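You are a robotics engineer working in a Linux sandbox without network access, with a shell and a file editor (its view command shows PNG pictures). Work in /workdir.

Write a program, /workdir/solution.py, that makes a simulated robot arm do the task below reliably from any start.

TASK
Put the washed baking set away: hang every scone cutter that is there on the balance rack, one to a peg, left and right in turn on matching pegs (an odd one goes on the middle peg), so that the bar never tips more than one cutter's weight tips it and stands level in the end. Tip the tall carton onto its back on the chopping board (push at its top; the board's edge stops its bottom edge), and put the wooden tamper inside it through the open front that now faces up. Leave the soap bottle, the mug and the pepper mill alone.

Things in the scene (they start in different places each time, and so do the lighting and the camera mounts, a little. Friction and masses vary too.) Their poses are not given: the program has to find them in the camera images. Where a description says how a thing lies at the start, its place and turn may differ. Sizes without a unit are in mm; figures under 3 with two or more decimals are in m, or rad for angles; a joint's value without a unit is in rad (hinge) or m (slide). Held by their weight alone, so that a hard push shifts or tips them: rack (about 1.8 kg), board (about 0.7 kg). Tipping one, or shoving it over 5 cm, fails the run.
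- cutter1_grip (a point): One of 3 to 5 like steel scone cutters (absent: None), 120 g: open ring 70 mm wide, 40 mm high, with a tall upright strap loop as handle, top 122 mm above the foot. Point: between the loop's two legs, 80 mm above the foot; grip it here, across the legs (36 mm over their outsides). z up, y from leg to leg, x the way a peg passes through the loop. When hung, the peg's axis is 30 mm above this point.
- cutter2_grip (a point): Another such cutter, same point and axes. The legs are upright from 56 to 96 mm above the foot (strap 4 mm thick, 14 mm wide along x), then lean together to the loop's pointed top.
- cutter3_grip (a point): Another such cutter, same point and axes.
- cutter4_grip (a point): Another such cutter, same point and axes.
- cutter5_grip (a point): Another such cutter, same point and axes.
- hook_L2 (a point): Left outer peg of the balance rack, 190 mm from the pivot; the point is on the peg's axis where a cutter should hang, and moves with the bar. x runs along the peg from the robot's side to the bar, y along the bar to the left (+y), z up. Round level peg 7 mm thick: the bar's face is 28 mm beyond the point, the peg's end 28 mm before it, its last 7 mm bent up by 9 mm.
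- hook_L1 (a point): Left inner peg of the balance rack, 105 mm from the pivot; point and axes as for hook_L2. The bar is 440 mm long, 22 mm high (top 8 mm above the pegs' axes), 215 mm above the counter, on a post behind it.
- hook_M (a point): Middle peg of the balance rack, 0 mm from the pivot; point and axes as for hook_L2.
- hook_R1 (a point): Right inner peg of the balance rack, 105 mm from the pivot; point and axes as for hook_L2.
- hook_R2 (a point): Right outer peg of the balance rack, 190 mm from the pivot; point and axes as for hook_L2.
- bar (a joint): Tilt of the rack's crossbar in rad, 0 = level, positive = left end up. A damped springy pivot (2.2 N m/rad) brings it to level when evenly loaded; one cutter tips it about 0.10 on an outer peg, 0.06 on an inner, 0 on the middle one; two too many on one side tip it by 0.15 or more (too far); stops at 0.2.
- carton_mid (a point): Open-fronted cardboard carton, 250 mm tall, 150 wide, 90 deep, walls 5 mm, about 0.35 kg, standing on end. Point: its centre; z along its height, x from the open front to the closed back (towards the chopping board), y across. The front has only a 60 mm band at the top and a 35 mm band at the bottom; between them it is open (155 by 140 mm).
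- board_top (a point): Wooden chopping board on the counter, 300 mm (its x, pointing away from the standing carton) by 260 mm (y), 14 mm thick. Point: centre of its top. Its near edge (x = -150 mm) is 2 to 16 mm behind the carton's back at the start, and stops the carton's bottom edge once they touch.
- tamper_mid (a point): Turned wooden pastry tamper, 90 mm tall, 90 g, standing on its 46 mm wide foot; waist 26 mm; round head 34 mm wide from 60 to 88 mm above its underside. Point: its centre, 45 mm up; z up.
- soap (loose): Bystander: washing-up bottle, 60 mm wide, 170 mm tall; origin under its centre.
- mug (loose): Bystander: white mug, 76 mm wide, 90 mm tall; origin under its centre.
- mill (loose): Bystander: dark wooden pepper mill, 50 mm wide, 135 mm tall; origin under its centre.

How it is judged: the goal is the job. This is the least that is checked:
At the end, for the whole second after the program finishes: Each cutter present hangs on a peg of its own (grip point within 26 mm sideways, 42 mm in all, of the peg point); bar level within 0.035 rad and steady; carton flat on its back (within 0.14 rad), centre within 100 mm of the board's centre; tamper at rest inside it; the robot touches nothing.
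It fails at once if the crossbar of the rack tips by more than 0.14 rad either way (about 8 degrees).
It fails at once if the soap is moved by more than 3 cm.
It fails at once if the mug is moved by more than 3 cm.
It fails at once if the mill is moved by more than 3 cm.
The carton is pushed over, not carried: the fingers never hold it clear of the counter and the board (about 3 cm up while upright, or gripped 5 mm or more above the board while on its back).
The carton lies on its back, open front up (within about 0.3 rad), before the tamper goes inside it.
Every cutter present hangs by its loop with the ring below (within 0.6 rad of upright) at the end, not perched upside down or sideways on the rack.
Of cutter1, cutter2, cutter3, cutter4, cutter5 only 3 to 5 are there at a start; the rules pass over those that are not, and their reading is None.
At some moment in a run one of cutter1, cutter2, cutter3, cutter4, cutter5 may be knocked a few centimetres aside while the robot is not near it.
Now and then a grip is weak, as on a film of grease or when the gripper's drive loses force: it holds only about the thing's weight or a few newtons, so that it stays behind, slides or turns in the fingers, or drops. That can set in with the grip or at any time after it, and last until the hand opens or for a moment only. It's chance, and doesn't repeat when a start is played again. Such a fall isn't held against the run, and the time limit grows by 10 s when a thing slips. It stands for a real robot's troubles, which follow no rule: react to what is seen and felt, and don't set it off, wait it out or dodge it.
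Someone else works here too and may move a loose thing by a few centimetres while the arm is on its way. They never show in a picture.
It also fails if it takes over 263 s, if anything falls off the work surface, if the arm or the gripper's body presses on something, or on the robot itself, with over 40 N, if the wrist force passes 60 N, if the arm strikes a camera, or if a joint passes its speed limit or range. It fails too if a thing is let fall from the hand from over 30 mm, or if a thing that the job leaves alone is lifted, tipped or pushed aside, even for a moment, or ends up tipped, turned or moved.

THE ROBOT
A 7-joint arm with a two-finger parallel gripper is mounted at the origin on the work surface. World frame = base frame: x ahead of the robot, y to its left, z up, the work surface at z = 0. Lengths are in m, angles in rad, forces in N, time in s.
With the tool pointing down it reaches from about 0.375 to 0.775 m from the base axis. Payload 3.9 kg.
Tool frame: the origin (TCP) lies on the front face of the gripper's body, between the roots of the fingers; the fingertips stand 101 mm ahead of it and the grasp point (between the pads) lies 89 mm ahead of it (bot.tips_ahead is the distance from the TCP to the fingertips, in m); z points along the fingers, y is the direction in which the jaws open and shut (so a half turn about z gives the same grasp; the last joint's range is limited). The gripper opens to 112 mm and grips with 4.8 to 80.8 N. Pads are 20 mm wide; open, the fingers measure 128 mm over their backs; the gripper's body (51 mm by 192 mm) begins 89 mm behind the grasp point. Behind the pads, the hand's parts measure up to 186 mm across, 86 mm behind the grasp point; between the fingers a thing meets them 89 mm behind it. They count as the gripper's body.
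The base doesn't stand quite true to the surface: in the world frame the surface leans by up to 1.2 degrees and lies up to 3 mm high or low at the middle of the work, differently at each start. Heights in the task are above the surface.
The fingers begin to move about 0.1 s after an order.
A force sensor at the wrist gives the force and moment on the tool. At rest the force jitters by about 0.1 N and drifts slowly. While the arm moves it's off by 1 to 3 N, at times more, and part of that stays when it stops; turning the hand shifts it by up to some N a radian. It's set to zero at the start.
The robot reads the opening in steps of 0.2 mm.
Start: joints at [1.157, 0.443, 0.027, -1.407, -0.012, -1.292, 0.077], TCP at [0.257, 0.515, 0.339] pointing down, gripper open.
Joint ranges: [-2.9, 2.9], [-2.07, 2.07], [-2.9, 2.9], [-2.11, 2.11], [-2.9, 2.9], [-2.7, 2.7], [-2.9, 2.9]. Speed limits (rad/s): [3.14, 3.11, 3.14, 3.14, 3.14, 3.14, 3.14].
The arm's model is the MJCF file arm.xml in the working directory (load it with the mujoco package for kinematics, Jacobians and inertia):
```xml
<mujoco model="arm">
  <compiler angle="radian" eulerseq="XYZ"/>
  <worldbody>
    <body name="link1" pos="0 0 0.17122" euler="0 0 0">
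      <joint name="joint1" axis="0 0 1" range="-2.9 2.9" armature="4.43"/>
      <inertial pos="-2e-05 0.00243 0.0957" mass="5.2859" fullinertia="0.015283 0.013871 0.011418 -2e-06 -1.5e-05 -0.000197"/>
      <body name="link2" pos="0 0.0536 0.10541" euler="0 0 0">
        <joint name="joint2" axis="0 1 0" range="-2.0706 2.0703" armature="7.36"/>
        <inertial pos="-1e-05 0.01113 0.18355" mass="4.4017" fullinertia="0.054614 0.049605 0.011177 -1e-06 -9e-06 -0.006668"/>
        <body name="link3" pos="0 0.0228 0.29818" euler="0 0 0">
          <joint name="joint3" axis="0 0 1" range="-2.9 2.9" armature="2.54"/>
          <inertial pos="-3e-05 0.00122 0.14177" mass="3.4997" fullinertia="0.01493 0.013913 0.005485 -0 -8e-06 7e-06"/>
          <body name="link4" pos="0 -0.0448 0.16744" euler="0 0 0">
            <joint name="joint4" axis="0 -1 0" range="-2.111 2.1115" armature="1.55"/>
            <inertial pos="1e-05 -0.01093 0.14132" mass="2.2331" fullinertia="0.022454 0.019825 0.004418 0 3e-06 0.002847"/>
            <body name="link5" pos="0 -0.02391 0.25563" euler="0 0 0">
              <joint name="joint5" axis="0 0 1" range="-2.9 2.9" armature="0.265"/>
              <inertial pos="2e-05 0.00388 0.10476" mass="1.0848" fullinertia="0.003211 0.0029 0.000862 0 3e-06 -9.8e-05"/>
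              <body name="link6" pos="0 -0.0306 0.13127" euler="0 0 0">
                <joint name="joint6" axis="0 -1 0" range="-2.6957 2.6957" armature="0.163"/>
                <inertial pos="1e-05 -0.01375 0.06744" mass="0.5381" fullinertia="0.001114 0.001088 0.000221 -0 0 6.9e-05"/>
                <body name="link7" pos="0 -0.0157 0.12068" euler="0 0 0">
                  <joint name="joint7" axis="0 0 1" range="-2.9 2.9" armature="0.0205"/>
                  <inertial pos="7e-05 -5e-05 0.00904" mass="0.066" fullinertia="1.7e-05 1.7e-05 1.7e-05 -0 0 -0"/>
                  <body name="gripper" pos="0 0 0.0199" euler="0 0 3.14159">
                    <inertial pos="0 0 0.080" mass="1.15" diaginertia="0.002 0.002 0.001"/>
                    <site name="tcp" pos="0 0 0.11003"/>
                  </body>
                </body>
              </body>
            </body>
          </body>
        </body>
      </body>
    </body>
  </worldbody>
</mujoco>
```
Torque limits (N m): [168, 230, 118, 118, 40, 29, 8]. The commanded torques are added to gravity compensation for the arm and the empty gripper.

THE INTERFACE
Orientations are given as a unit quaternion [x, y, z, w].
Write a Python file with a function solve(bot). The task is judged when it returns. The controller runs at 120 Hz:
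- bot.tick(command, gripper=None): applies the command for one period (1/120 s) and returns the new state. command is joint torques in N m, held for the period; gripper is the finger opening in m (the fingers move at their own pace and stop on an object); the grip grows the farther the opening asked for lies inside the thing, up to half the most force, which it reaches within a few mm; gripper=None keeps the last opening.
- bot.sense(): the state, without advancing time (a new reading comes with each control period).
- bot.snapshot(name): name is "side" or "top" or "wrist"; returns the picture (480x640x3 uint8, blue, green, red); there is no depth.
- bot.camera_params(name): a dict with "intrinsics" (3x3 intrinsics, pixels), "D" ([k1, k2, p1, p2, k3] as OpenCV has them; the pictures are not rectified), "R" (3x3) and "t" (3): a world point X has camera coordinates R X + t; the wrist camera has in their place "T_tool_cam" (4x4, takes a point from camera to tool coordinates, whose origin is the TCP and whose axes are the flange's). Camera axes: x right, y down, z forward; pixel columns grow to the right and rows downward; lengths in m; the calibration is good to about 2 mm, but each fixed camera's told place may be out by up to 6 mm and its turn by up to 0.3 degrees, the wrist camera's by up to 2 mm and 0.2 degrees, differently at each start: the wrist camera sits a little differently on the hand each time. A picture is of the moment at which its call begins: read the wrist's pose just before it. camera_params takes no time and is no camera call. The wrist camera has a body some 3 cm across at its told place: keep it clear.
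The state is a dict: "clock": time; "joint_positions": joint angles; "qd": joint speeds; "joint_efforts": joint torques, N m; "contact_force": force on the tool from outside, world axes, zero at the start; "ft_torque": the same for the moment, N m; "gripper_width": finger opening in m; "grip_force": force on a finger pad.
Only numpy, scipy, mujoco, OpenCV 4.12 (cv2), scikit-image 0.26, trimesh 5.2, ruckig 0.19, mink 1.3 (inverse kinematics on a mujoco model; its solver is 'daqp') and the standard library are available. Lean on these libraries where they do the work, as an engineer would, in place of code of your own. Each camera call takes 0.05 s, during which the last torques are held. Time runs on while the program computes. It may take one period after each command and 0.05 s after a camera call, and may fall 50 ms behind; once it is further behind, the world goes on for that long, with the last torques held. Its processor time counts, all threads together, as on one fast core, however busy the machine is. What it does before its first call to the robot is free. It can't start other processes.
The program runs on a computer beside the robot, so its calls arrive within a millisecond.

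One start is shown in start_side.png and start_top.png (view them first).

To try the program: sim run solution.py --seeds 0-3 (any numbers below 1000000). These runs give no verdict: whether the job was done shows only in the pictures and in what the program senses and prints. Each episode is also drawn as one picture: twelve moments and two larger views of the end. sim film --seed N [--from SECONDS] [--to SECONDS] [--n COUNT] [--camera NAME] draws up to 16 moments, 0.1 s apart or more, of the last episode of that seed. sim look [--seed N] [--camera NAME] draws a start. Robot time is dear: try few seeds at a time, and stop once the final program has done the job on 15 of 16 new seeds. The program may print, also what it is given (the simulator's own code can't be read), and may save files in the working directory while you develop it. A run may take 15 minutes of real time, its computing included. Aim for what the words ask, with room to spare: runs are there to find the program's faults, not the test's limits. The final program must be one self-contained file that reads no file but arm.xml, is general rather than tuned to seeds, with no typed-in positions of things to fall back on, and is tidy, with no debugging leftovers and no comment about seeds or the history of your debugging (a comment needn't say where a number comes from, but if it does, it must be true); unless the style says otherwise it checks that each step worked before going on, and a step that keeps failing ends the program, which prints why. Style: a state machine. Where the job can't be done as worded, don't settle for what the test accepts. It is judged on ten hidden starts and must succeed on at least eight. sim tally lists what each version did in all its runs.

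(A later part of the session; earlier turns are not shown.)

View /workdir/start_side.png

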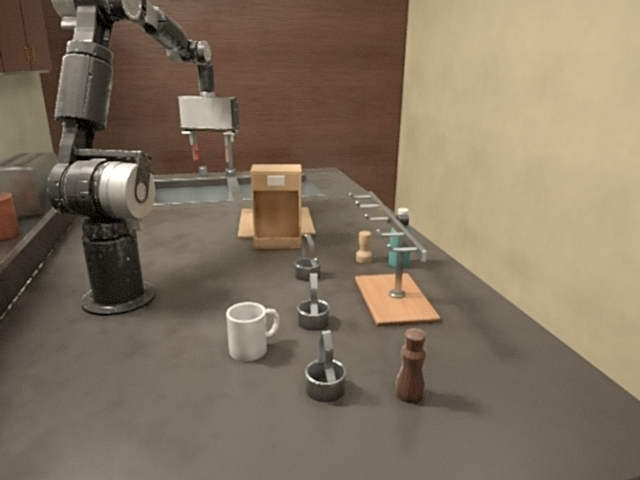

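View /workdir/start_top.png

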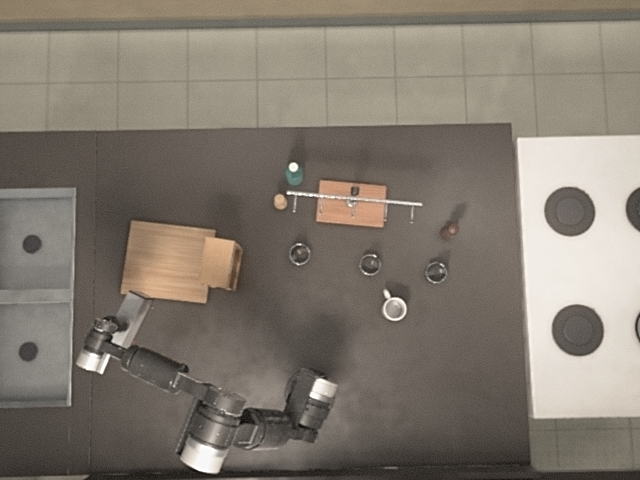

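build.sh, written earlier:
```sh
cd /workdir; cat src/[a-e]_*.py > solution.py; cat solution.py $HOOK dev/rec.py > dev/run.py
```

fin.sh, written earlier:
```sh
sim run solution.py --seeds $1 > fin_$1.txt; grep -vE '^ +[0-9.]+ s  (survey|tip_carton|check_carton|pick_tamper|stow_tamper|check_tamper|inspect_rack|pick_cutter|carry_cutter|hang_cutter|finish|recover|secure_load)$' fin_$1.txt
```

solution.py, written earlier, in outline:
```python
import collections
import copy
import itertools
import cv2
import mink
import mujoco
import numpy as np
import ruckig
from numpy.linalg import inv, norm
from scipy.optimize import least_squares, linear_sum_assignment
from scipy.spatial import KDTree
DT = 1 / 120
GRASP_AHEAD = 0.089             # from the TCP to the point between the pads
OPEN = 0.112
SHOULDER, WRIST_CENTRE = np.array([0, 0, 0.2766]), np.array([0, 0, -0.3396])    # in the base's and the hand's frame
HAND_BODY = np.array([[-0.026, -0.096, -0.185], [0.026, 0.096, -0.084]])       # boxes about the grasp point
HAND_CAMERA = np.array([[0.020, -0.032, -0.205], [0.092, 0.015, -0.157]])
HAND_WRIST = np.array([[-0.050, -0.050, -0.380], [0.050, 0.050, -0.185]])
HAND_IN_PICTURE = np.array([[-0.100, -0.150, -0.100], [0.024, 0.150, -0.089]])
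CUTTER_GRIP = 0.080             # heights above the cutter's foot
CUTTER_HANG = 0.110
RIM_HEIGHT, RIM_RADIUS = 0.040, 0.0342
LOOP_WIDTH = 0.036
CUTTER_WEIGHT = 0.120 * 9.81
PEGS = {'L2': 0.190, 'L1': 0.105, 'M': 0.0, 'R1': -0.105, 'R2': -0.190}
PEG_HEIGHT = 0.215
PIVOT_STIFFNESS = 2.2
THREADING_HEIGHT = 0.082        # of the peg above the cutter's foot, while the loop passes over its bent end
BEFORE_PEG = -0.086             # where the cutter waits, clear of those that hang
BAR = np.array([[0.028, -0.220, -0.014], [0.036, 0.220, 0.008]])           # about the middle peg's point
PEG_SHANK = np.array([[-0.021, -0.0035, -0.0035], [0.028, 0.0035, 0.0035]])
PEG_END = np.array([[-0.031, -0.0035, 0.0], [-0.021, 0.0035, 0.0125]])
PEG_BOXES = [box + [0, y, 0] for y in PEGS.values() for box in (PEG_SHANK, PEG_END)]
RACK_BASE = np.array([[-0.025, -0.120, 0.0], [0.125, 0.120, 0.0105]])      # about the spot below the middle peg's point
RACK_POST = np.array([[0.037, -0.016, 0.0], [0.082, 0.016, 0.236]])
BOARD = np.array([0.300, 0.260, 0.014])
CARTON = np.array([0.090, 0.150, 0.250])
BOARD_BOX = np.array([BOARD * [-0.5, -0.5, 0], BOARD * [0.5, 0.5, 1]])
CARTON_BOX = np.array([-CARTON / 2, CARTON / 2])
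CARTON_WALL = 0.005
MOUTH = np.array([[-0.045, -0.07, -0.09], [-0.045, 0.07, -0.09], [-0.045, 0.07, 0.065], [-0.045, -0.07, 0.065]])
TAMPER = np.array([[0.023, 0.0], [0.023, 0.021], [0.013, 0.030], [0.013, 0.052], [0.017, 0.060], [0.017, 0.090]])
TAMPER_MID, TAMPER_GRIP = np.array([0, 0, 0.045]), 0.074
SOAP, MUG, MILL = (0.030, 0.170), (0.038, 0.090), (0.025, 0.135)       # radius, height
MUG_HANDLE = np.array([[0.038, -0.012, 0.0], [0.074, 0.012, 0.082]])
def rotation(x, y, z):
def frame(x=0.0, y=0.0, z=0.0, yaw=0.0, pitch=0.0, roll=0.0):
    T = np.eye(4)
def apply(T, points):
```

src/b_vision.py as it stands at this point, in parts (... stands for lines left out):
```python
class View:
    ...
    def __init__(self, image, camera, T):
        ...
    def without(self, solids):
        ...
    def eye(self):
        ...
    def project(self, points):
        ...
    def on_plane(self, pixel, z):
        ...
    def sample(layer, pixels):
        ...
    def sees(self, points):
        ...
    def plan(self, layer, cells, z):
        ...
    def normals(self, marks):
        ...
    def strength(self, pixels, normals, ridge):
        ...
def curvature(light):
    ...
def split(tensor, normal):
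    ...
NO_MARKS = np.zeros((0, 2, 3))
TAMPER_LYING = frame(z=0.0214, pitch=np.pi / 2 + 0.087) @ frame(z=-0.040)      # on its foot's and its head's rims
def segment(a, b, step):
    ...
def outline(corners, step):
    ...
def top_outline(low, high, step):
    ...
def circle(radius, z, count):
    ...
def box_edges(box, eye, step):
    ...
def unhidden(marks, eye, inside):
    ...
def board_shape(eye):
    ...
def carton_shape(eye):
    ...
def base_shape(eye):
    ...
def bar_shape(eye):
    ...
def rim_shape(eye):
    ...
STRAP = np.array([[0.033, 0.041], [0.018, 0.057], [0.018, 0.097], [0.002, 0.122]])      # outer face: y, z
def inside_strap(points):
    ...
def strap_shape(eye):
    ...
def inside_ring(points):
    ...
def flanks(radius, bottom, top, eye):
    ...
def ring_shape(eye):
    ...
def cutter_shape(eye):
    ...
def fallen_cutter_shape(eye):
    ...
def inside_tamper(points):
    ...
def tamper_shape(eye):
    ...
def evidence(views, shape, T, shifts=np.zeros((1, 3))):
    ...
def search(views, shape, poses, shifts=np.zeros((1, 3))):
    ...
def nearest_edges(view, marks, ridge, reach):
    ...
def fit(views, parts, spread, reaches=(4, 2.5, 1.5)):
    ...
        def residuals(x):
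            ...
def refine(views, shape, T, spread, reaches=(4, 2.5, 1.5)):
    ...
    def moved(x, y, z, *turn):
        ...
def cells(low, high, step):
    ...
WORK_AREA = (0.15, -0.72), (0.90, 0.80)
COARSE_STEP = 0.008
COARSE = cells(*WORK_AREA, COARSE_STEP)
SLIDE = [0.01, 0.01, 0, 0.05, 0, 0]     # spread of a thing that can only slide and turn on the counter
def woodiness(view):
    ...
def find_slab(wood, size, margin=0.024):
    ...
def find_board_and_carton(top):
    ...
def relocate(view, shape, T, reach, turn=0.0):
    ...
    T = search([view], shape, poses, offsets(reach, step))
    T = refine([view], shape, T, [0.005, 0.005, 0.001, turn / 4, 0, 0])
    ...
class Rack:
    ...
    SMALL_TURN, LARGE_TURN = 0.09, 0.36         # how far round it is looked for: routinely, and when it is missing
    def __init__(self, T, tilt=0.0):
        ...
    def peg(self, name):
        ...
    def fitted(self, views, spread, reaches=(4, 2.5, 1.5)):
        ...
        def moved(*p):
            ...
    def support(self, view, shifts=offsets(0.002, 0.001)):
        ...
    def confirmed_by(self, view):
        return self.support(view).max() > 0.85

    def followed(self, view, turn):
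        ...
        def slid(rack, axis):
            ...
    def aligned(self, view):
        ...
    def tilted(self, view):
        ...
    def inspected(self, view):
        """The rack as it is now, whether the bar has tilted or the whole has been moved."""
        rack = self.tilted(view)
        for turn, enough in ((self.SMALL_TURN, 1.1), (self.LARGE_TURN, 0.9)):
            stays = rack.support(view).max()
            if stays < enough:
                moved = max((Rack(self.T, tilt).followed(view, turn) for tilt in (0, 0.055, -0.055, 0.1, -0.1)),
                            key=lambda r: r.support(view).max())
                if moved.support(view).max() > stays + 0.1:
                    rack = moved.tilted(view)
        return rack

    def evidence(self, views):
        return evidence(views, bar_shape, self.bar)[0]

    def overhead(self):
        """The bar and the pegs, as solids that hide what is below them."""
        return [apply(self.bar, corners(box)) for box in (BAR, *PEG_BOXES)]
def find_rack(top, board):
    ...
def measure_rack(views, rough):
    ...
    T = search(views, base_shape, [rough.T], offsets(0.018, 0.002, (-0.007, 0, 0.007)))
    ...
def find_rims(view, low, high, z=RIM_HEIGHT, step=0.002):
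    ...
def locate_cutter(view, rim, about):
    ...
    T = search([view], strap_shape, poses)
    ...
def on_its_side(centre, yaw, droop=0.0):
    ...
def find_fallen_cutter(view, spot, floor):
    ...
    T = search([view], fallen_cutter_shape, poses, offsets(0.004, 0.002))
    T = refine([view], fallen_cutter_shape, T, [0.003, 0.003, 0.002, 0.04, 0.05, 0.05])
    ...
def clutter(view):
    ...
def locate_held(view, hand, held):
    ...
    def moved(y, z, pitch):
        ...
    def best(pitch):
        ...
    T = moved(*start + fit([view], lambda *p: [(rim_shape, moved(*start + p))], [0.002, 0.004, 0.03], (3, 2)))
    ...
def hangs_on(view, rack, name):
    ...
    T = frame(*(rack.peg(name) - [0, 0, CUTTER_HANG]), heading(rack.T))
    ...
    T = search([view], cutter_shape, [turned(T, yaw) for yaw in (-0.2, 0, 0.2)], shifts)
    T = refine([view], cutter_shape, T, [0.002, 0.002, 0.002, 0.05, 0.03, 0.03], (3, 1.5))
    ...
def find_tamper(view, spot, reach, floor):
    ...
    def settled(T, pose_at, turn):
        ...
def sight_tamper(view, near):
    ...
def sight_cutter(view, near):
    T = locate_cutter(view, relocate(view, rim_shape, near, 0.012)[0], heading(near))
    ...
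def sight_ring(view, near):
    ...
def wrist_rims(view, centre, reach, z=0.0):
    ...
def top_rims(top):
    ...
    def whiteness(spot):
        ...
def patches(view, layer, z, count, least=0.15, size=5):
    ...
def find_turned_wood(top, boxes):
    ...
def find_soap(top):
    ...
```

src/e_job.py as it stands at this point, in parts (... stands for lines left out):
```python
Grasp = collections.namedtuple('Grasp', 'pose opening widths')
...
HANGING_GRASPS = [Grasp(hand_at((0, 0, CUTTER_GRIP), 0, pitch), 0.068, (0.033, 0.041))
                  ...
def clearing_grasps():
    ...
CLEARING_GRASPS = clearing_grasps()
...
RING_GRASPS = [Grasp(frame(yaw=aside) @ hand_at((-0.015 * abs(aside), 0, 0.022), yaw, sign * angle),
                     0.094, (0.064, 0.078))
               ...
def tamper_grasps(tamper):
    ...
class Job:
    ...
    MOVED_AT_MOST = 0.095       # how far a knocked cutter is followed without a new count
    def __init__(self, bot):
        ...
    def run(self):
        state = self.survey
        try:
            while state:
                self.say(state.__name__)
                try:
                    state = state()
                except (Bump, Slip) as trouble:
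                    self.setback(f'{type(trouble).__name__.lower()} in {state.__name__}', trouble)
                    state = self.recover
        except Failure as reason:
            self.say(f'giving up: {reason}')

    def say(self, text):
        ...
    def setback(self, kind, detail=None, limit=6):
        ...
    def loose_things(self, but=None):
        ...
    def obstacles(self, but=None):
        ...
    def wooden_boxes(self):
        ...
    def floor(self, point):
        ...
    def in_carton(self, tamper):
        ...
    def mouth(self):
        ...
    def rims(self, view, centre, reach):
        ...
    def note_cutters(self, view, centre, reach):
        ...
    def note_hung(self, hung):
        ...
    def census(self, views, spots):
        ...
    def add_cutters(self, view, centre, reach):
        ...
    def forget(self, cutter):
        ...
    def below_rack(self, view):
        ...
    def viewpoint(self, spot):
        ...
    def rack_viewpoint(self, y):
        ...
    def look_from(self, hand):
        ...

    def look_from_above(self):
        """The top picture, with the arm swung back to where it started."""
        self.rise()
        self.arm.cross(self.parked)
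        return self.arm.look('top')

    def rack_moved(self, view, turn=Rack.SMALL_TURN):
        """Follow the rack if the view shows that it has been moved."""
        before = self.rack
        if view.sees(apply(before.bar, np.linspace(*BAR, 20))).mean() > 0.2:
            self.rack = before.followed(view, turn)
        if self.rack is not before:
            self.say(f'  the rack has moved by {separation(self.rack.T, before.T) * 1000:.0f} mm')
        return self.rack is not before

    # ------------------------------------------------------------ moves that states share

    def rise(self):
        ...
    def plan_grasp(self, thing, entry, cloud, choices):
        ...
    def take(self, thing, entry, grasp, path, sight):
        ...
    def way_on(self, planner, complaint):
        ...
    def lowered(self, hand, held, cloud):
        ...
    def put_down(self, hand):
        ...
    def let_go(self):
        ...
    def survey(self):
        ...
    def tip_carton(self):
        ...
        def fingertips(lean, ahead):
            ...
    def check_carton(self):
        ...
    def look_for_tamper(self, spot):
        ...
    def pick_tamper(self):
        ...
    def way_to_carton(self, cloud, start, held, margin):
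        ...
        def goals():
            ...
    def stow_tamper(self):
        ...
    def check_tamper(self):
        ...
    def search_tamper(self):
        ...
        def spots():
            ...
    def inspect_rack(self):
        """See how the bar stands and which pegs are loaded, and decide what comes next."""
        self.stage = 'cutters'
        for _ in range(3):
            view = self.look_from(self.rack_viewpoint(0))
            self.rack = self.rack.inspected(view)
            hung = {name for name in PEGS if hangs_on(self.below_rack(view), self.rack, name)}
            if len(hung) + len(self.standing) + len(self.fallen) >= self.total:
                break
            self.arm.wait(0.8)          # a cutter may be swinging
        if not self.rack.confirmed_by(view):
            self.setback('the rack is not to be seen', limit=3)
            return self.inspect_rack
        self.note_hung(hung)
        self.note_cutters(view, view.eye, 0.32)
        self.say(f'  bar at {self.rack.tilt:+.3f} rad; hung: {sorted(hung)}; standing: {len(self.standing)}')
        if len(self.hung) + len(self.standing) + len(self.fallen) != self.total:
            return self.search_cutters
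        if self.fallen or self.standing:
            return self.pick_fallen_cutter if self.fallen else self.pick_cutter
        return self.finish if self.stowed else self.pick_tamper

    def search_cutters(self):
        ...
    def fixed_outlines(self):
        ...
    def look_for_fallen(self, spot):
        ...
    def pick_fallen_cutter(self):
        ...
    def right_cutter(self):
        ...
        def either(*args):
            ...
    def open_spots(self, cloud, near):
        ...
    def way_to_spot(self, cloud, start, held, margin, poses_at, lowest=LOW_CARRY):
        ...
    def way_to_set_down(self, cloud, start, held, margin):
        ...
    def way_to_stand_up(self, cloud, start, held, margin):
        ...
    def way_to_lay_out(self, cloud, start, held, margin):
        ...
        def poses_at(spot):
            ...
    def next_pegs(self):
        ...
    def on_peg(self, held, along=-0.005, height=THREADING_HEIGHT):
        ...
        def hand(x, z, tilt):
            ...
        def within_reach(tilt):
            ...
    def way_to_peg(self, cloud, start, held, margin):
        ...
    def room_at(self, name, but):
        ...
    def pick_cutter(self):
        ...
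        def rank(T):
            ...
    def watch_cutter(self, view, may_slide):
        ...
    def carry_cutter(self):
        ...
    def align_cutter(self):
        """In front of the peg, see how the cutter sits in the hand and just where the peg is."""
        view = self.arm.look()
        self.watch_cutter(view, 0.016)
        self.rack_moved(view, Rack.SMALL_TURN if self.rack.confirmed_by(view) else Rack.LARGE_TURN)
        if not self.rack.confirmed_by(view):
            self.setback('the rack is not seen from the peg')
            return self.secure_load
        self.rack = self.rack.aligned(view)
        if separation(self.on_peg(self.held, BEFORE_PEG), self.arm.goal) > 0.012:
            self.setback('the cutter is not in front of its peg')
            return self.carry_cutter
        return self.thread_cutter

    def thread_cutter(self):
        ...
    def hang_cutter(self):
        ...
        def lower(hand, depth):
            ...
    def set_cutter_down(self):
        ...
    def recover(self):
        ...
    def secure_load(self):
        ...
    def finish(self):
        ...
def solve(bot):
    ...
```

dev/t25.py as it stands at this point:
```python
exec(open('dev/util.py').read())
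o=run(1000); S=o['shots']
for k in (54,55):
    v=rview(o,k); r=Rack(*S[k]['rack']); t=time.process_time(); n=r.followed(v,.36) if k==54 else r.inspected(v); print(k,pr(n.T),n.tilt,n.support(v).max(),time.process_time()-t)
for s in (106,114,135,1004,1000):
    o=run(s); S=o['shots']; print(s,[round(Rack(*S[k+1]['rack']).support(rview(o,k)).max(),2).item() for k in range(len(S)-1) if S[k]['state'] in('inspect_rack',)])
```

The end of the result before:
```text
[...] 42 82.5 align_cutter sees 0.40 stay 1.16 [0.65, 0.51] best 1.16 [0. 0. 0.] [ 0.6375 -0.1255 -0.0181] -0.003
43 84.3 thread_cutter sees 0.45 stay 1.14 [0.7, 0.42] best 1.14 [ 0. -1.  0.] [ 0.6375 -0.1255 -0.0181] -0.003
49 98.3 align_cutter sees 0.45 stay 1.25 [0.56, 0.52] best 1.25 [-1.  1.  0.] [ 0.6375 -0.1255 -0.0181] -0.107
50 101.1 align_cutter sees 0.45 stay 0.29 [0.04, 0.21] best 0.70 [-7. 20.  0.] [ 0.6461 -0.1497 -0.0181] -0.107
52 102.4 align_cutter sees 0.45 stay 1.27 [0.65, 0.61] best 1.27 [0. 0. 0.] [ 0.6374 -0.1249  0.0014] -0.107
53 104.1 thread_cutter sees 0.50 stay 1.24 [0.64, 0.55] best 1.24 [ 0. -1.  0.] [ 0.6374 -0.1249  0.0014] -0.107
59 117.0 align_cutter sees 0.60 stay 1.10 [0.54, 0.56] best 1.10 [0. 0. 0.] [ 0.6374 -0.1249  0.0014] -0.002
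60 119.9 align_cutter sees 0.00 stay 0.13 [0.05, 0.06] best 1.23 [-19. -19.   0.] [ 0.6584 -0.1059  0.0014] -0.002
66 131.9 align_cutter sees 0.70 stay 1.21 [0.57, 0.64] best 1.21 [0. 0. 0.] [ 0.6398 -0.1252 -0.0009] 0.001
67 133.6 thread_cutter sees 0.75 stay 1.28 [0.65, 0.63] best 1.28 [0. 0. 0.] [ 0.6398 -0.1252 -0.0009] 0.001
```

```bash
cd /workdir && python3 - <<'P'
def sub(f,a,b,n=1):
    s=open(f).read(); assert s.count(a)==n,(f,a,s.count(a)); open(f,'w').write(s.replace(a,b))
f='src/b_vision.py'
sub(f,"return self.support(view).max() > 0.85","return self.support(view).max() > 0.78")
s=open(f).read(); i=s.index("        for turn, enough in ("); j=s.index("    def evidence(self, views)")
s=s[:i]+'''        searches = (1.1, self.SMALL_TURN, (0, 0.055, -0.055, 0.1, -0.1)), (0.9, self.LARGE_TURN, (self.tilt,))
        for enough, turn, tilts in searches:
            stays = rack.support(view).max()
            if stays < enough:
                found = (Rack(self.T, tilt).followed(view, turn) for tilt in tilts)
                moved = max(found, key=lambda r: r.support(view).max())
                if moved.support(view).max() > stays + 0.1:
                    rack = moved.tilted(view)
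        return rack

'''+s[j:]; open(f,'w').write(s)
f='src/e_job.py'
sub(f,'''    def rack_moved(self, view, turn=Rack.SMALL_TURN):
        """Follow the rack if the view shows that it has been moved."""
        before = self.rack
        if view.sees(apply(before.bar, np.linspace(*BAR, 20))).mean() > 0.2:
            self.rack = before.followed(view, turn)
''','''    def rack_moved(self, view, in_sight=False):
        """Follow the rack if the view shows that it has been moved; look harder if it is sure to be in sight."""
        before = self.rack
        if in_sight and not before.confirmed_by(view):
            self.rack = before.followed(view, Rack.LARGE_TURN)
        elif view.sees(apply(before.bar, np.linspace(*BAR, 20))).mean() > 0.2:
            self.rack = before.followed(view, Rack.SMALL_TURN)
''')
sub(f,"self.rack_moved(view, Rack.SMALL_TURN if self.rack.confirmed_by(view) else Rack.LARGE_TURN)","self.rack_moved(view, in_sight=True)")
sub(f,'''            self.rack = self.rack.inspected(view)
            hung =''','''            rack = self.rack.inspected(view)
            if not rack.confirmed_by(view):
                self.setback('the rack is not to be seen', limit=3)
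                return self.inspect_rack
            self.rack = rack
            hung =''')
sub(f,'''        if not self.rack.confirmed_by(view):
            self.setback('the rack is not to be seen', limit=3)
            return self.inspect_rack
        self.note_hung''','''        self.note_hung''')
P
sed -i 's/r.followed(v,.36)/r.followed(v,.36)/; /^for s in/,$d' dev/t25.py; python3 dev/t25.py; sh build.sh; awk 'length>120{print FILENAME":"FNR":"length": "$0}' src/*.py; sed -n '/def pick_cutter/,$p' src/e_job.py; sed -n '/def move/,/def follow/p' src/c_arm.py
```

```text
54 [ 0.6192 -0.0971  0.      0.15    0.      0.    ] -0.10295809578309839 1.1007220574214287 1.96665409
55 [ 0.6201 -0.0976  0.      0.15    0.      0.    ] -0.1031350524370975 1.2230334636701252 4.564141736999999
    def pick_cutter(self):
        """Grip the cutter nearest the rack and choose its peg; one that can't go straight there is moved first."""
        def rank(T):
            x, y, _ = apply(inv(self.rack.T), T[:3, 3])
            return any(norm(T[:2, 3] - spot) < 0.02 for spot in self.postponed), np.hypot(x - 0.06, 0.1 * y)

        queue = sorted(self.standing, key=rank)
        choices = [(T, name) for T in queue for name in self.next_pegs() if self.room_at(name, T)]
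        expected, self.peg = choices[0] if choices else (queue[0], None)

        view = self.look_from(self.viewpoint(expected[:2, 3]))
        self.rack_moved(view)
        rims = self.note_cutters(view, expected[:2, 3], 0.2)
        if any(T is expected for T in self.standing):
            self.setback('a cutter is not where it was')
            return self.search_cutters
        rim = min(rims, key=lambda T: norm(T[:2, 3] - expected[:2, 3]))
        if norm(rim[:2, 3] - expected[:2, 3]) > 0.025:
            self.setback('a cutter has moved')
            return self.pick_cutter

        cutter = locate_cutter(self.below_rack(view), rim, heading(self.rack.T))
        hanging = [(HANGING_GRASPS if self.peg else [], margin, self.way_to_peg) for margin in MARGINS]
        clearing = [(CLEARING_GRASPS, margin, self.way_to_set_down) for margin in MARGINS]
        plan = self.plan_grasp(cutter, rim, CUTTER_CLOUD, hanging[:2] + clearing[:2] + hanging[2:] + clearing[2:])
        if plan is None:
            self.setback('no clear way to grip a cutter')
            self.postponed.append(rim[:2, 3])
            return self.pick_cutter
        if not self.take(cutter, rim, *plan, sight_cutter):
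            return self.pick_cutter
        self.forget(rim)
        self.resume = self.carry_cutter if any(plan[0] is grasp for grasp in HANGING_GRASPS) else self.set_cutter_down
        return self.resume

    def watch_cutter(self, view, may_slide):
        """Follow the cutter in the hand; Slip if it has slid or swung too far to be hung like that."""
        held = locate_held(view, self.arm.hand(), self.held)
        if held is not None:
            swung, self.held = abs((inv(self.held) @ held)[0, 2]), held
            slid = inv(held)[2, 3] - CUTTER_GRIP
            if slid > may_slide or swung > 0.25:
                self.resume = None
                raise Slip(f'the cutter slid {slid * 1000:.0f} mm and swung {swung:.2f} rad')

    def carry_cutter(self):
        """Try the grip with a small lift, then bring the cutter in front of its peg."""
        arm = self.arm
        arm.move(shifted(arm.goal, (0, 0, max(LOW_CARRY - (arm.goal @ self.held)[2, 3], 0))), 0.1, 8)
        self.watch_cutter(arm.look(), 0.008)
        arm.follow(self.way_on(self.way_to_peg, 'no clear way to the peg'), 0.25, 8)
        return self.align_cutter

    def align_cutter(self):
        """In front of the peg, see how the cutter sits in the hand and just where the peg is."""
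        view = self.arm.look()
        self.watch_cutter(view, 0.016)
        self.rack_moved(view, in_sight=True)
        if not self.rack.confirmed_by(view):
            self.setback('the rack is not seen from the peg')
            return self.secure_load
        self.rack = self.rack.aligned(view)
        if separation(self.on_peg(self.held, BEFORE_PEG), self.arm.goal) > 0.012:
            self.setback('the cutter is not in front of its peg')
            return self.carry_cutter
        return self.thread_cutter

    def thread_cutter(self):
        """Pass the loop over the peg, and see that the rack has stayed where it was meanwhile."""
        arm = self.arm
        before = self.on_peg(self.held, BEFORE_PEG)
        arm.move(before, 0.1, 5)
        arm.wants_firm_grip = False
        try:        # gently: a push of 3 N on an outer peg turns the whole rack
            arm.move(self.on_peg(self.held), 0.07, 2.5 + 0.3 * self.setbacks['the loop did not pass over the peg'])
            view = arm.look()
            if self.rack.confirmed_by(view) and not self.rack_moved(view):
                return self.hang_cutter
            self.setback('the rack moved during the threading')
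        except Bump as bump:
            self.setback('the loop did not pass over the peg', bump)
        arm.move(before, 0.08, 12)
        return self.align_cutter

    def hang_cutter(self):
        """Lower the cutter, and the bar with it, until the peg has nearly all its weight; only then let go."""
        arm = self.arm
        threaded, carried = arm.goal, arm.weigh()
        sag = CUTTER_WEIGHT * PEGS[self.peg] ** 2 / PIVOT_STIFFNESS

        def lower(hand, depth):
            """Go down to a depth below a pose; the share of the cutter's weight that the peg then has."""
            arm.move(shifted(hand, (0, 0, -depth)), 0.035, 50, lambda _: arm.force[2] - carried > 1.55 * CUTTER_WEIGHT)
            return (arm.weigh() - carried) / CUTTER_WEIGHT

        share = lower(self.on_peg(self.held, height=CUTTER_HANG), 0.5 * sag)
        if sag and share < 0.9:
            share = lower(arm.goal, (0.9 - max(share, 0.5)) * sag)
        for _ in range(4):
            if share < 0.45:
                share = lower(arm.goal, 0.002)
        if share < 0.45:
            self.setback('the peg takes no weight')
            arm.follow([threaded, self.on_peg(self.held, BEFORE_PEG)], 0.08, 12)
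            return self.align_cutter
        self.let_go()
        return self.inspect_rack

    def set_cutter_down(self):
        """Stand the held cutter on an open part of the counter, to be gripped afresh."""
        self.resume = self.set_cutter_down
        self.arm.follow(self.way_on(self.way_to_set_down, 'nowhere to set the cutter down'), 0.2, 8)
        down = self.lowered(self.arm.goal, self.held, CUTTER_CLOUD)
        cutter = down @ self.held
        self.put_down(down)
        self.standing.append(frame(*cutter[:2, 3]))
        return self.pick_cutter

    # ------------------------------------------------------------ states: trouble and the end

    def recover(self):
        """After a bump or a slip: get what is still held to safety, else open the hand and take stock."""
        arm = self.arm
        self.lost_at = arm.goal[:2, 3]
        self.rack_moved(arm.look())
        if arm.gripped and not arm.holds() and arm.caught_again():
            if self.stage == 'cutters' and arm.width < LOOP_WIDTH:      # it now hangs by the narrowing top of its loop
                self.held, self.resume = self.held @ frame(z=inv(self.held)[2, 3] - 0.112), None
        if arm.holds():
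            return self.secure_load
        self.let_go()
        self.rise()
        return {'carton': self.check_carton, 'tamper': self.search_tamper, 'cutters': self.inspect_rack}[self.stage]

    def secure_load(self):
        """Put the load straight down, to be gripped afresh; where there is no room for that, go on with it."""
        arm = self.arm
        cloud, cylinders = (TAMPER_CLOUD, TAMPER_LOAD) if self.stage == 'tamper' else (CUTTER_CLOUD, CUTTER_LOAD)
        arm.wants_firm_grip = False
        down = self.lowered(arm.goal, self.held, cloud)
        thing = down @ self.held
        space = Space(self.obstacles(), arm.width, (cylinders, self.held))
        if not (arm.can_reach(down) and space.passable([arm.goal, shifted(down, (0, 0, 0.004))], 0.002)):
            return self.resume or self.set_cutter_down
        self.put_down(down)
        if self.stage == 'tamper':
            self.tamper = thing
            return self.pick_tamper
        if thing[2, 2] > 0.8:
            self.standing.append(frame(*thing[:2, 3]))
            return self.inspect_rack
        return self.search_cutters

    def finish(self):
        """Check that the loaded bar is level and has come to rest."""
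        self.arm.wait(1.0)
        before, self.rack = self.rack, self.rack.inspected(self.arm.look())
        if abs(self.rack.tilt) > 0.03 or abs(self.rack.tilt - before.tilt) > 0.006:
            self.setback('the bar is not level and still', f'{self.rack.tilt:+.3f} rad')
            return self.finish
        self.say(f'done: {len(self.hung)} cutters hung, bar at {self.rack.tilt:+.3f} rad, tamper in the carton')
        return None


def solve(bot):
    Job(bot).run()
    def move(self, goal, speed=0.45, max_force=15.0, until=None):
        """Move straight to goal; stop with Bump or Slip on trouble.  True if until(change of force) ended the move."""
        start, length, force = self.goal, separation(self.goal, goal), self.force.copy()
        if length < 1e-4:
            return False
        speed = min(speed, max(self.top_speed(goal), 0.02))
        planner, now, then = ruckig.Ruckig(1, DT), ruckig.InputParameter(1), ruckig.OutputParameter(1)
        now.target_position, now.max_velocity = [length], [speed]
        now.max_acceleration, now.max_jerk = [min(3.5 * speed + 0.1, 1.3)], [10.0]
        result, reason = ruckig.Result.Working, None
        while result == ruckig.Result.Working:
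            result = planner.update(now, then)
            then.pass_to_input(now)
            self.goal = between(start, goal, then.new_position[0] / length)
            self.tick(self.joints_for(self.goal, self.q, 1, self.limits + [self.speed_limit]))
            if reason is None:
                if norm(self.force - force) > max_force:
                    reason = Bump(f'{norm(self.force - force):.0f} N on the hand')
                elif self.gripped and not self.holds():
                    reason = Slip('the fingers closed further')
                elif self.gripped and self.wants_firm_grip and not self.holds_firmly():
                    reason = Slip('the grip went weak')
                elif until and until(self.force - force):
                    reason = True
                if reason:
                    now.control_interface = ruckig.ControlInterface.Velocity
                    now.max_acceleration, now.max_jerk = [3.0], [80.0]
        self.wait(0.03)
        self.rest()
        if isinstance(reason, Bump):        # back off, so that the next move starts free of the contact
            self.move(between(start, goal, max(then.new_position[0] - 0.015, 0) / length), 0.06, np.inf)
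        if isinstance(reason, Exception):
            raise reason
        return bool(reason)

    def follow(self, path, speed=0.45, max_force=15.0):
```

```bash
cd /workdir && python3 - <<'P'
def sub(f,a,b,n=1):
    s=open(f).read(); assert s.count(a)==n,(f,a,s.count(a)); open(f,'w').write(s.replace(a,b))
f='src/e_job.py'
sub(f,"                    state = self.recover\n","                    state = self.look_round if isinstance(trouble, Bump) else self.recover\n")
s=open(f).read(); i=s.index("    def recover(self)"); j=s.index("    def secure_load")
s=s[:i]+'''    def look_round(self):
        """After a bump: see whether it was the rack that had come into the way."""
        self.rack_moved(self.arm.look())
        return self.recover

    def over_peg(self):
        """Whether the hand is where the loop of a cutter in it would be round its peg."""
        if self.peg is None:
            return False
        offset = apply(inv(self.rack.bar), self.arm.goal[:3, 3]) - [0, PEGS[self.peg], 0]
        return (np.abs(offset) < [0.028, 0.012, 0.060]).all()

    def recover(self):
        """After a bump or a slip: get what is still held to safety, else open the hand and take stock."""
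        arm = self.arm
        self.lost_at = arm.goal[:2, 3]
        if arm.holds():
            return self.thread_cutter if self.over_peg() else self.secure_load
        if arm.gripped and not self.over_peg() and arm.caught_again():
            if self.stage == 'cutters' and arm.width < LOOP_WIDTH:      # it now hangs by the narrowing top of its loop
                self.held, self.resume = self.held @ frame(z=inv(self.held)[2, 3] - 0.112), None
            return self.secure_load
        self.let_go()
        self.rise()
        return {'carton': self.check_carton, 'tamper': self.search_tamper, 'cutters': self.inspect_rack}[self.stage]

'''+s[j:]
i=s.index("        share = lower(self.on_peg(self.held, height=CUTTER_HANG)"); j=s.index("        if share < 0.45:\n            self.setback('the peg takes")
s=s[:i]+'''        touching = self.on_peg(self.held, height=CUTTER_HANG)
        share = lower(touching, 0.5 * sag)
        if share < 0.3:         # the sensor's noise may have ended the move early
            share = lower(touching, 0.5 * sag)
        if sag and share < 0.9:
            share = lower(arm.goal, (0.9 - max(share, 0.5)) * sag)
        for _ in range(6):
            if share < 0.45:
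                share = lower(arm.goal, 0.002)
'''+s[j:]
s=s.replace("carried > 1.55 * CUTTER_WEIGHT","carried > 1.2 * CUTTER_WEIGHT")
open(f,'w').write(s)
P
sh build.sh; python3 -c "import solution"; sed -i 's/align_cutter|//; s/hang_cutter|/align_cutter|thread_cutter|hang_cutter|/' fin.sh; sh fin.sh 2000-2003
```

```text
seed 2000: ran (78.97 s, 3.06 s of it while the program computed)
  peaks (forces smoothed over 0.04 s; joint_speed as a share of its limit): {'wrist_N': 9.72, 'joint_speed': 0.51}; upsets: ['cutter1 was moved 18 mm at 12.7 s', 'cutter4 knocked at 50.6 s']
  printed:
       9.7 s    3 cutters
      17.8 s    carton on its back, 65 mm from the middle of the board
      32.4 s    bar at -0.000 rad; hung: []; standing: 3
      46.3 s    bar at -0.059 rad; hung: ['L1']; standing: 2
      60.7 s    bar at -0.001 rad; hung: ['L1', 'R1']; standing: 1
      62.4 s    a cutter has moved
      76.3 s    bar at -0.002 rad; hung: ['L1', 'M', 'R1']; standing: 0
      77.6 s  done: 3 cutters hung, bar at -0.002 rad, tamper in the carton
seed 2001: ran (145.37 s, 6.35 s of it while the program computed)
  peaks (forces smoothed over 0.04 s; joint_speed as a share of its limit): {'wrist_N': 7.95, 'joint_speed': 0.56}
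  printed:
       9.4 s    5 cutters
      17.4 s    carton on its back, 56 mm from the middle of the board
      32.1 s    bar at +0.001 rad; hung: []; standing: 5
      38.6 s  set_cutter_down
      38.7 s    slip in set_cutter_down (the grip went weak)
      43.8 s    bar at +0.001 rad; hung: []; standing: 5
      50.3 s  set_cutter_down
      50.5 s    slip in set_cutter_down (the grip went weak)
      55.5 s    bar at +0.001 rad; hung: []; standing: 5
      62.4 s  set_cutter_down
      83.9 s    bar at -0.057 rad; hung: ['L1']; standing: 4
      99.9 s    bar at +0.000 rad; hung: ['L1', 'R1']; standing: 3
     113.6 s    bar at -0.105 rad; hung: ['L1', 'L2', 'R1']; standing: 2
     128.8 s    bar at -0.003 rad; hung: ['L1', 'L2', 'R1', 'R2']; standing: 1
     142.6 s    bar at -0.003 rad; hung: ['L1', 'L2', 'M', 'R1', 'R2']; standing: 0
     144.0 s  done: 5 cutters hung, bar at -0.003 rad, tamper in the carton
seed 2002: ran (78.48 s, 3.04 s of it while the program computed)
  peaks (forces smoothed over 0.04 s; joint_speed as a share of its limit): {'wrist_N': 7.5, 'joint_speed': 0.59}
  printed:
      10.4 s    3 cutters
      18.0 s    carton on its back, 61 mm from the middle of the board
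      34.3 s    bar at +0.004 rad; hung: []; standing: 3
      48.4 s    bar at -0.055 rad; hung: ['L1']; standing: 2
      62.7 s    bar at +0.002 rad; hung: ['L1', 'R1']; standing: 1
      75.8 s    bar at +0.002 rad; hung: ['L1', 'M', 'R1']; standing: 0
      77.1 s  done: 3 cutters hung, bar at +0.002 rad, tamper in the carton
seed 2003: ran (86.55 s, 4.1 s of it while the program computed)
  peaks (forces smoothed over 0.04 s; joint_speed as a share of its limit): {'wrist_N': 12.16, 'joint_speed': 0.57}
  printed:
       7.4 s    3 cutters
      15.4 s    carton on its back, 54 mm from the middle of the board
      30.1 s    bar at +0.000 rad; hung: []; standing: 3
      36.1 s  set_cutter_down
      56.3 s    bar at -0.059 rad; hung: ['L1']; standing: 2
      70.2 s    bar at -0.001 rad; hung: ['L1', 'R1']; standing: 1
      83.8 s    bar at -0.000 rad; hung: ['L1', 'M', 'R1']; standing: 0
      85.2 s  done: 3 cutters hung, bar at -0.000 rad, tamper in the carton
seed 2000 drawn, picture: /workdir/pics/film_49_2000.png
seed 2001 drawn, picture: /workdir/pics/film_49_2001.png
seed 2002 drawn, picture: /workdir/pics/film_49_2002.png
seed 2003 drawn, picture: /workdir/pics/film_49_2003.png
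4 run
```

```bash
cd /workdir && sh fin.sh 2004-2007
```

```text
seed 2004: ran (108.27 s, 4.67 s of it while the program computed)
  peaks (forces smoothed over 0.04 s; joint_speed as a share of its limit): {'wrist_N': 8.34, 'joint_speed': 0.57}; upsets: ['cutter1 was moved 35 mm at 34.0 s', 'cutter1 knocked at 37.8 s']
  printed:
       7.2 s    5 cutters
      15.5 s    carton on its back, 59 mm from the middle of the board
      31.4 s    bar at -0.003 rad; hung: []; standing: 5
      46.1 s    bar at -0.060 rad; hung: ['L1']; standing: 4
      61.4 s    bar at -0.002 rad; hung: ['L1', 'R1']; standing: 3
      75.9 s    bar at -0.106 rad; hung: ['L1', 'L2', 'R1']; standing: 2
      90.8 s    bar at -0.006 rad; hung: ['L1', 'L2', 'R1', 'R2']; standing: 1
     105.5 s    bar at -0.006 rad; hung: ['L1', 'L2', 'M', 'R1', 'R2']; standing: 0
     106.9 s  done: 5 cutters hung, bar at -0.005 rad, tamper in the carton
seed 2005: ran (106.43 s, 4.47 s of it while the program computed)
  peaks (forces smoothed over 0.04 s; joint_speed as a share of its limit): {'wrist_N': 9.61, 'joint_speed': 0.48}; upsets: ['cutter1 knocked at 24.8 s', 'cutter1 was moved 27 mm at 35.4 s']
  printed:
       9.4 s    5 cutters
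      17.3 s    carton on its back, 59 mm from the middle of the board
      32.0 s    bar at -0.001 rad; hung: []; standing: 5
      46.3 s    bar at -0.058 rad; hung: ['L1']; standing: 4
      61.2 s    bar at -0.002 rad; hung: ['L1', 'R1']; standing: 3
      75.4 s    bar at -0.107 rad; hung: ['L1', 'L2', 'R1']; standing: 2
      89.9 s    bar at -0.005 rad; hung: ['L1', 'L2', 'R1', 'R2']; standing: 1
     103.7 s    bar at -0.004 rad; hung: ['L1', 'L2', 'M', 'R1', 'R2']; standing: 0
     105.1 s  done: 5 cutters hung, bar at -0.004 rad, tamper in the carton
seed 2006: ran (78.83 s, 4.07 s of it while the program computed)
  peaks (forces smoothed over 0.04 s; joint_speed as a share of its limit): {'wrist_N': 8.52, 'joint_speed': 0.58}; upsets: ['cutter1 was moved 24 mm at 10.3 s', 'cutter3 knocked at 47.7 s']
  printed:
       7.1 s    3 cutters
      15.2 s    carton on its back, 65 mm from the middle of the board
      34.6 s    bar at -0.001 rad; hung: []; standing: 3
      48.4 s    bar at -0.057 rad; hung: ['L1']; standing: 2
      62.4 s    bar at -0.006 rad; hung: ['L1', 'R1']; standing: 1
      76.1 s    bar at -0.005 rad; hung: ['L1', 'M', 'R1']; standing: 0
      77.5 s  done: 3 cutters hung, bar at -0.005 rad, tamper in the carton
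seed 2007: ran (107.43 s, 4.02 s of it while the program computed)
  peaks (forces smoothed over 0.04 s; joint_speed as a share of its limit): {'wrist_N': 9.16, 'joint_speed': 0.56}; upsets: ['cutter1 was moved 34 mm at 21.4 s', 'cutter2 knocked at 33.4 s']
  printed:
      10.3 s    5 cutters
      18.3 s    carton on its back, 64 mm from the middle of the board
      33.5 s    bar at +0.002 rad; hung: []; standing: 5
      46.6 s    bar at -0.056 rad; hung: ['L1']; standing: 4
      60.2 s    bar at -0.003 rad; hung: ['L1', 'R1']; standing: 3
      76.4 s    bar at -0.109 rad; hung: ['L1', 'L2', 'R1']; standing: 2
      91.4 s    bar at -0.010 rad; hung: ['L1', 'L2', 'R1', 'R2']; standing: 1
     104.7 s    bar at -0.011 rad; hung: ['L1', 'L2', 'M', 'R1', 'R2']; standing: 0
     106.1 s  done: 5 cutters hung, bar at -0.010 rad, tamper in the carton
seed 2004 drawn, picture: /workdir/pics/film_53_2004.png
seed 2005 drawn, picture: /workdir/pics/film_53_2005.png
seed 2006 drawn, picture: /workdir/pics/film_53_2006.png
seed 2007 drawn, picture: /workdir/pics/film_53_2007.png
4 run
```

```bash
cd /workdir && sh fin.sh 2008-2011
```

```text
seed 2008: ran (96.68 s, 3.55 s of it while the program computed)
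  peaks (forces smoothed over 0.04 s; joint_speed as a share of its limit): {'wrist_N': 2.53, 'joint_speed': 0.58}; upsets: ['cutter1 knocked at 10.0 s']
  printed:
      10.9 s    4 cutters
      18.6 s    carton on its back, 56 mm from the middle of the board
      34.0 s    bar at -0.000 rad; hung: []; standing: 4
      49.5 s    bar at -0.057 rad; hung: ['L1']; standing: 3
      64.2 s    bar at +0.000 rad; hung: ['L1', 'R1']; standing: 2
      79.2 s    bar at -0.101 rad; hung: ['L1', 'L2', 'R1']; standing: 1
      94.0 s    bar at -0.001 rad; hung: ['L1', 'L2', 'R1', 'R2']; standing: 0
      95.3 s  done: 4 cutters hung, bar at -0.001 rad, tamper in the carton
seed 2009: ran (93.67 s, 3.49 s of it while the program computed)
  peaks (forces smoothed over 0.04 s; joint_speed as a share of its limit): {'wrist_N': 12.78, 'joint_speed': 0.52}; upsets: ['cutter1 was moved 31 mm at 35.1 s', 'cutter3 knocked at 44.2 s']
  printed:
       9.0 s    4 cutters
      16.6 s    carton on its back, 68 mm from the middle of the board
      31.4 s    bar at -0.001 rad; hung: []; standing: 4
      44.8 s    bar at -0.058 rad; hung: ['L1']; standing: 3
      46.3 s    a cutter has moved
      59.3 s    bar at -0.000 rad; hung: ['L1', 'R1']; standing: 2
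      75.2 s    bar at -0.103 rad; hung: ['L1', 'L2', 'R1']; standing: 1
      90.9 s    bar at -0.007 rad; hung: ['L1', 'L2', 'R1', 'R2']; standing: 0
      92.3 s  done: 4 cutters hung, bar at -0.007 rad, tamper in the carton
seed 2010: ran (105.38 s, 4.7 s of it while the program computed)
  peaks (forces smoothed over 0.04 s; joint_speed as a share of its limit): {'wrist_N': 8.18, 'joint_speed': 0.55}; upsets: ['cutter1 knocked at 25.7 s']
  printed:
       7.1 s    5 cutters
      15.6 s    carton on its back, 60 mm from the middle of the board
      30.7 s    bar at -0.003 rad; hung: []; standing: 5
      44.8 s    bar at -0.057 rad; hung: ['L1']; standing: 4
      59.3 s    bar at -0.000 rad; hung: ['L1', 'R1']; standing: 3
      74.0 s    bar at -0.103 rad; hung: ['L1', 'L2', 'R1']; standing: 2
      88.6 s    bar at -0.003 rad; hung: ['L1', 'L2', 'R1', 'R2']; standing: 1
     102.6 s    bar at -0.003 rad; hung: ['L1', 'L2', 'M', 'R1', 'R2']; standing: 0
     104.0 s  done: 5 cutters hung, bar at -0.003 rad, tamper in the carton
seed 2011: ran (111.82 s, 4.13 s of it while the program computed)
  peaks (forces smoothed over 0.04 s; joint_speed as a share of its limit): {'wrist_N': 8.08, 'joint_speed': 0.56}; upsets: ['cutter1 was moved 30 mm at 40.5 s', 'cutter5 knocked at 40.6 s']
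  printed:
      10.6 s    5 cutters
      18.5 s    carton on its back, 59 mm from the middle of the board
      33.6 s    bar at +0.000 rad; hung: []; standing: 5
      48.1 s    bar at -0.058 rad; hung: ['L1']; standing: 4
      62.5 s    bar at +0.000 rad; hung: ['L1', 'R1']; standing: 3
      78.8 s    bar at -0.104 rad; hung: ['L1', 'L2', 'R1']; standing: 2
      95.1 s    bar at +0.002 rad; hung: ['L1', 'L2', 'R1', 'R2']; standing: 1
     109.1 s    bar at +0.002 rad; hung: ['L1', 'L2', 'M', 'R1', 'R2']; standing: 0
     110.5 s  done: 5 cutters hung, bar at +0.002 rad, tamper in the carton
seed 2008 drawn, picture: /workdir/pics/film_57_2008.png
seed 2009 drawn, picture: /workdir/pics/film_57_2009.png
seed 2010 drawn, picture: /workdir/pics/film_57_2010.png
seed 2011 drawn, picture: /workdir/pics/film_57_2011.png
4 run
```

```bash
cd /workdir && sh fin.sh 2012-2015; sim tally
```

```text
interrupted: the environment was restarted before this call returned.
```

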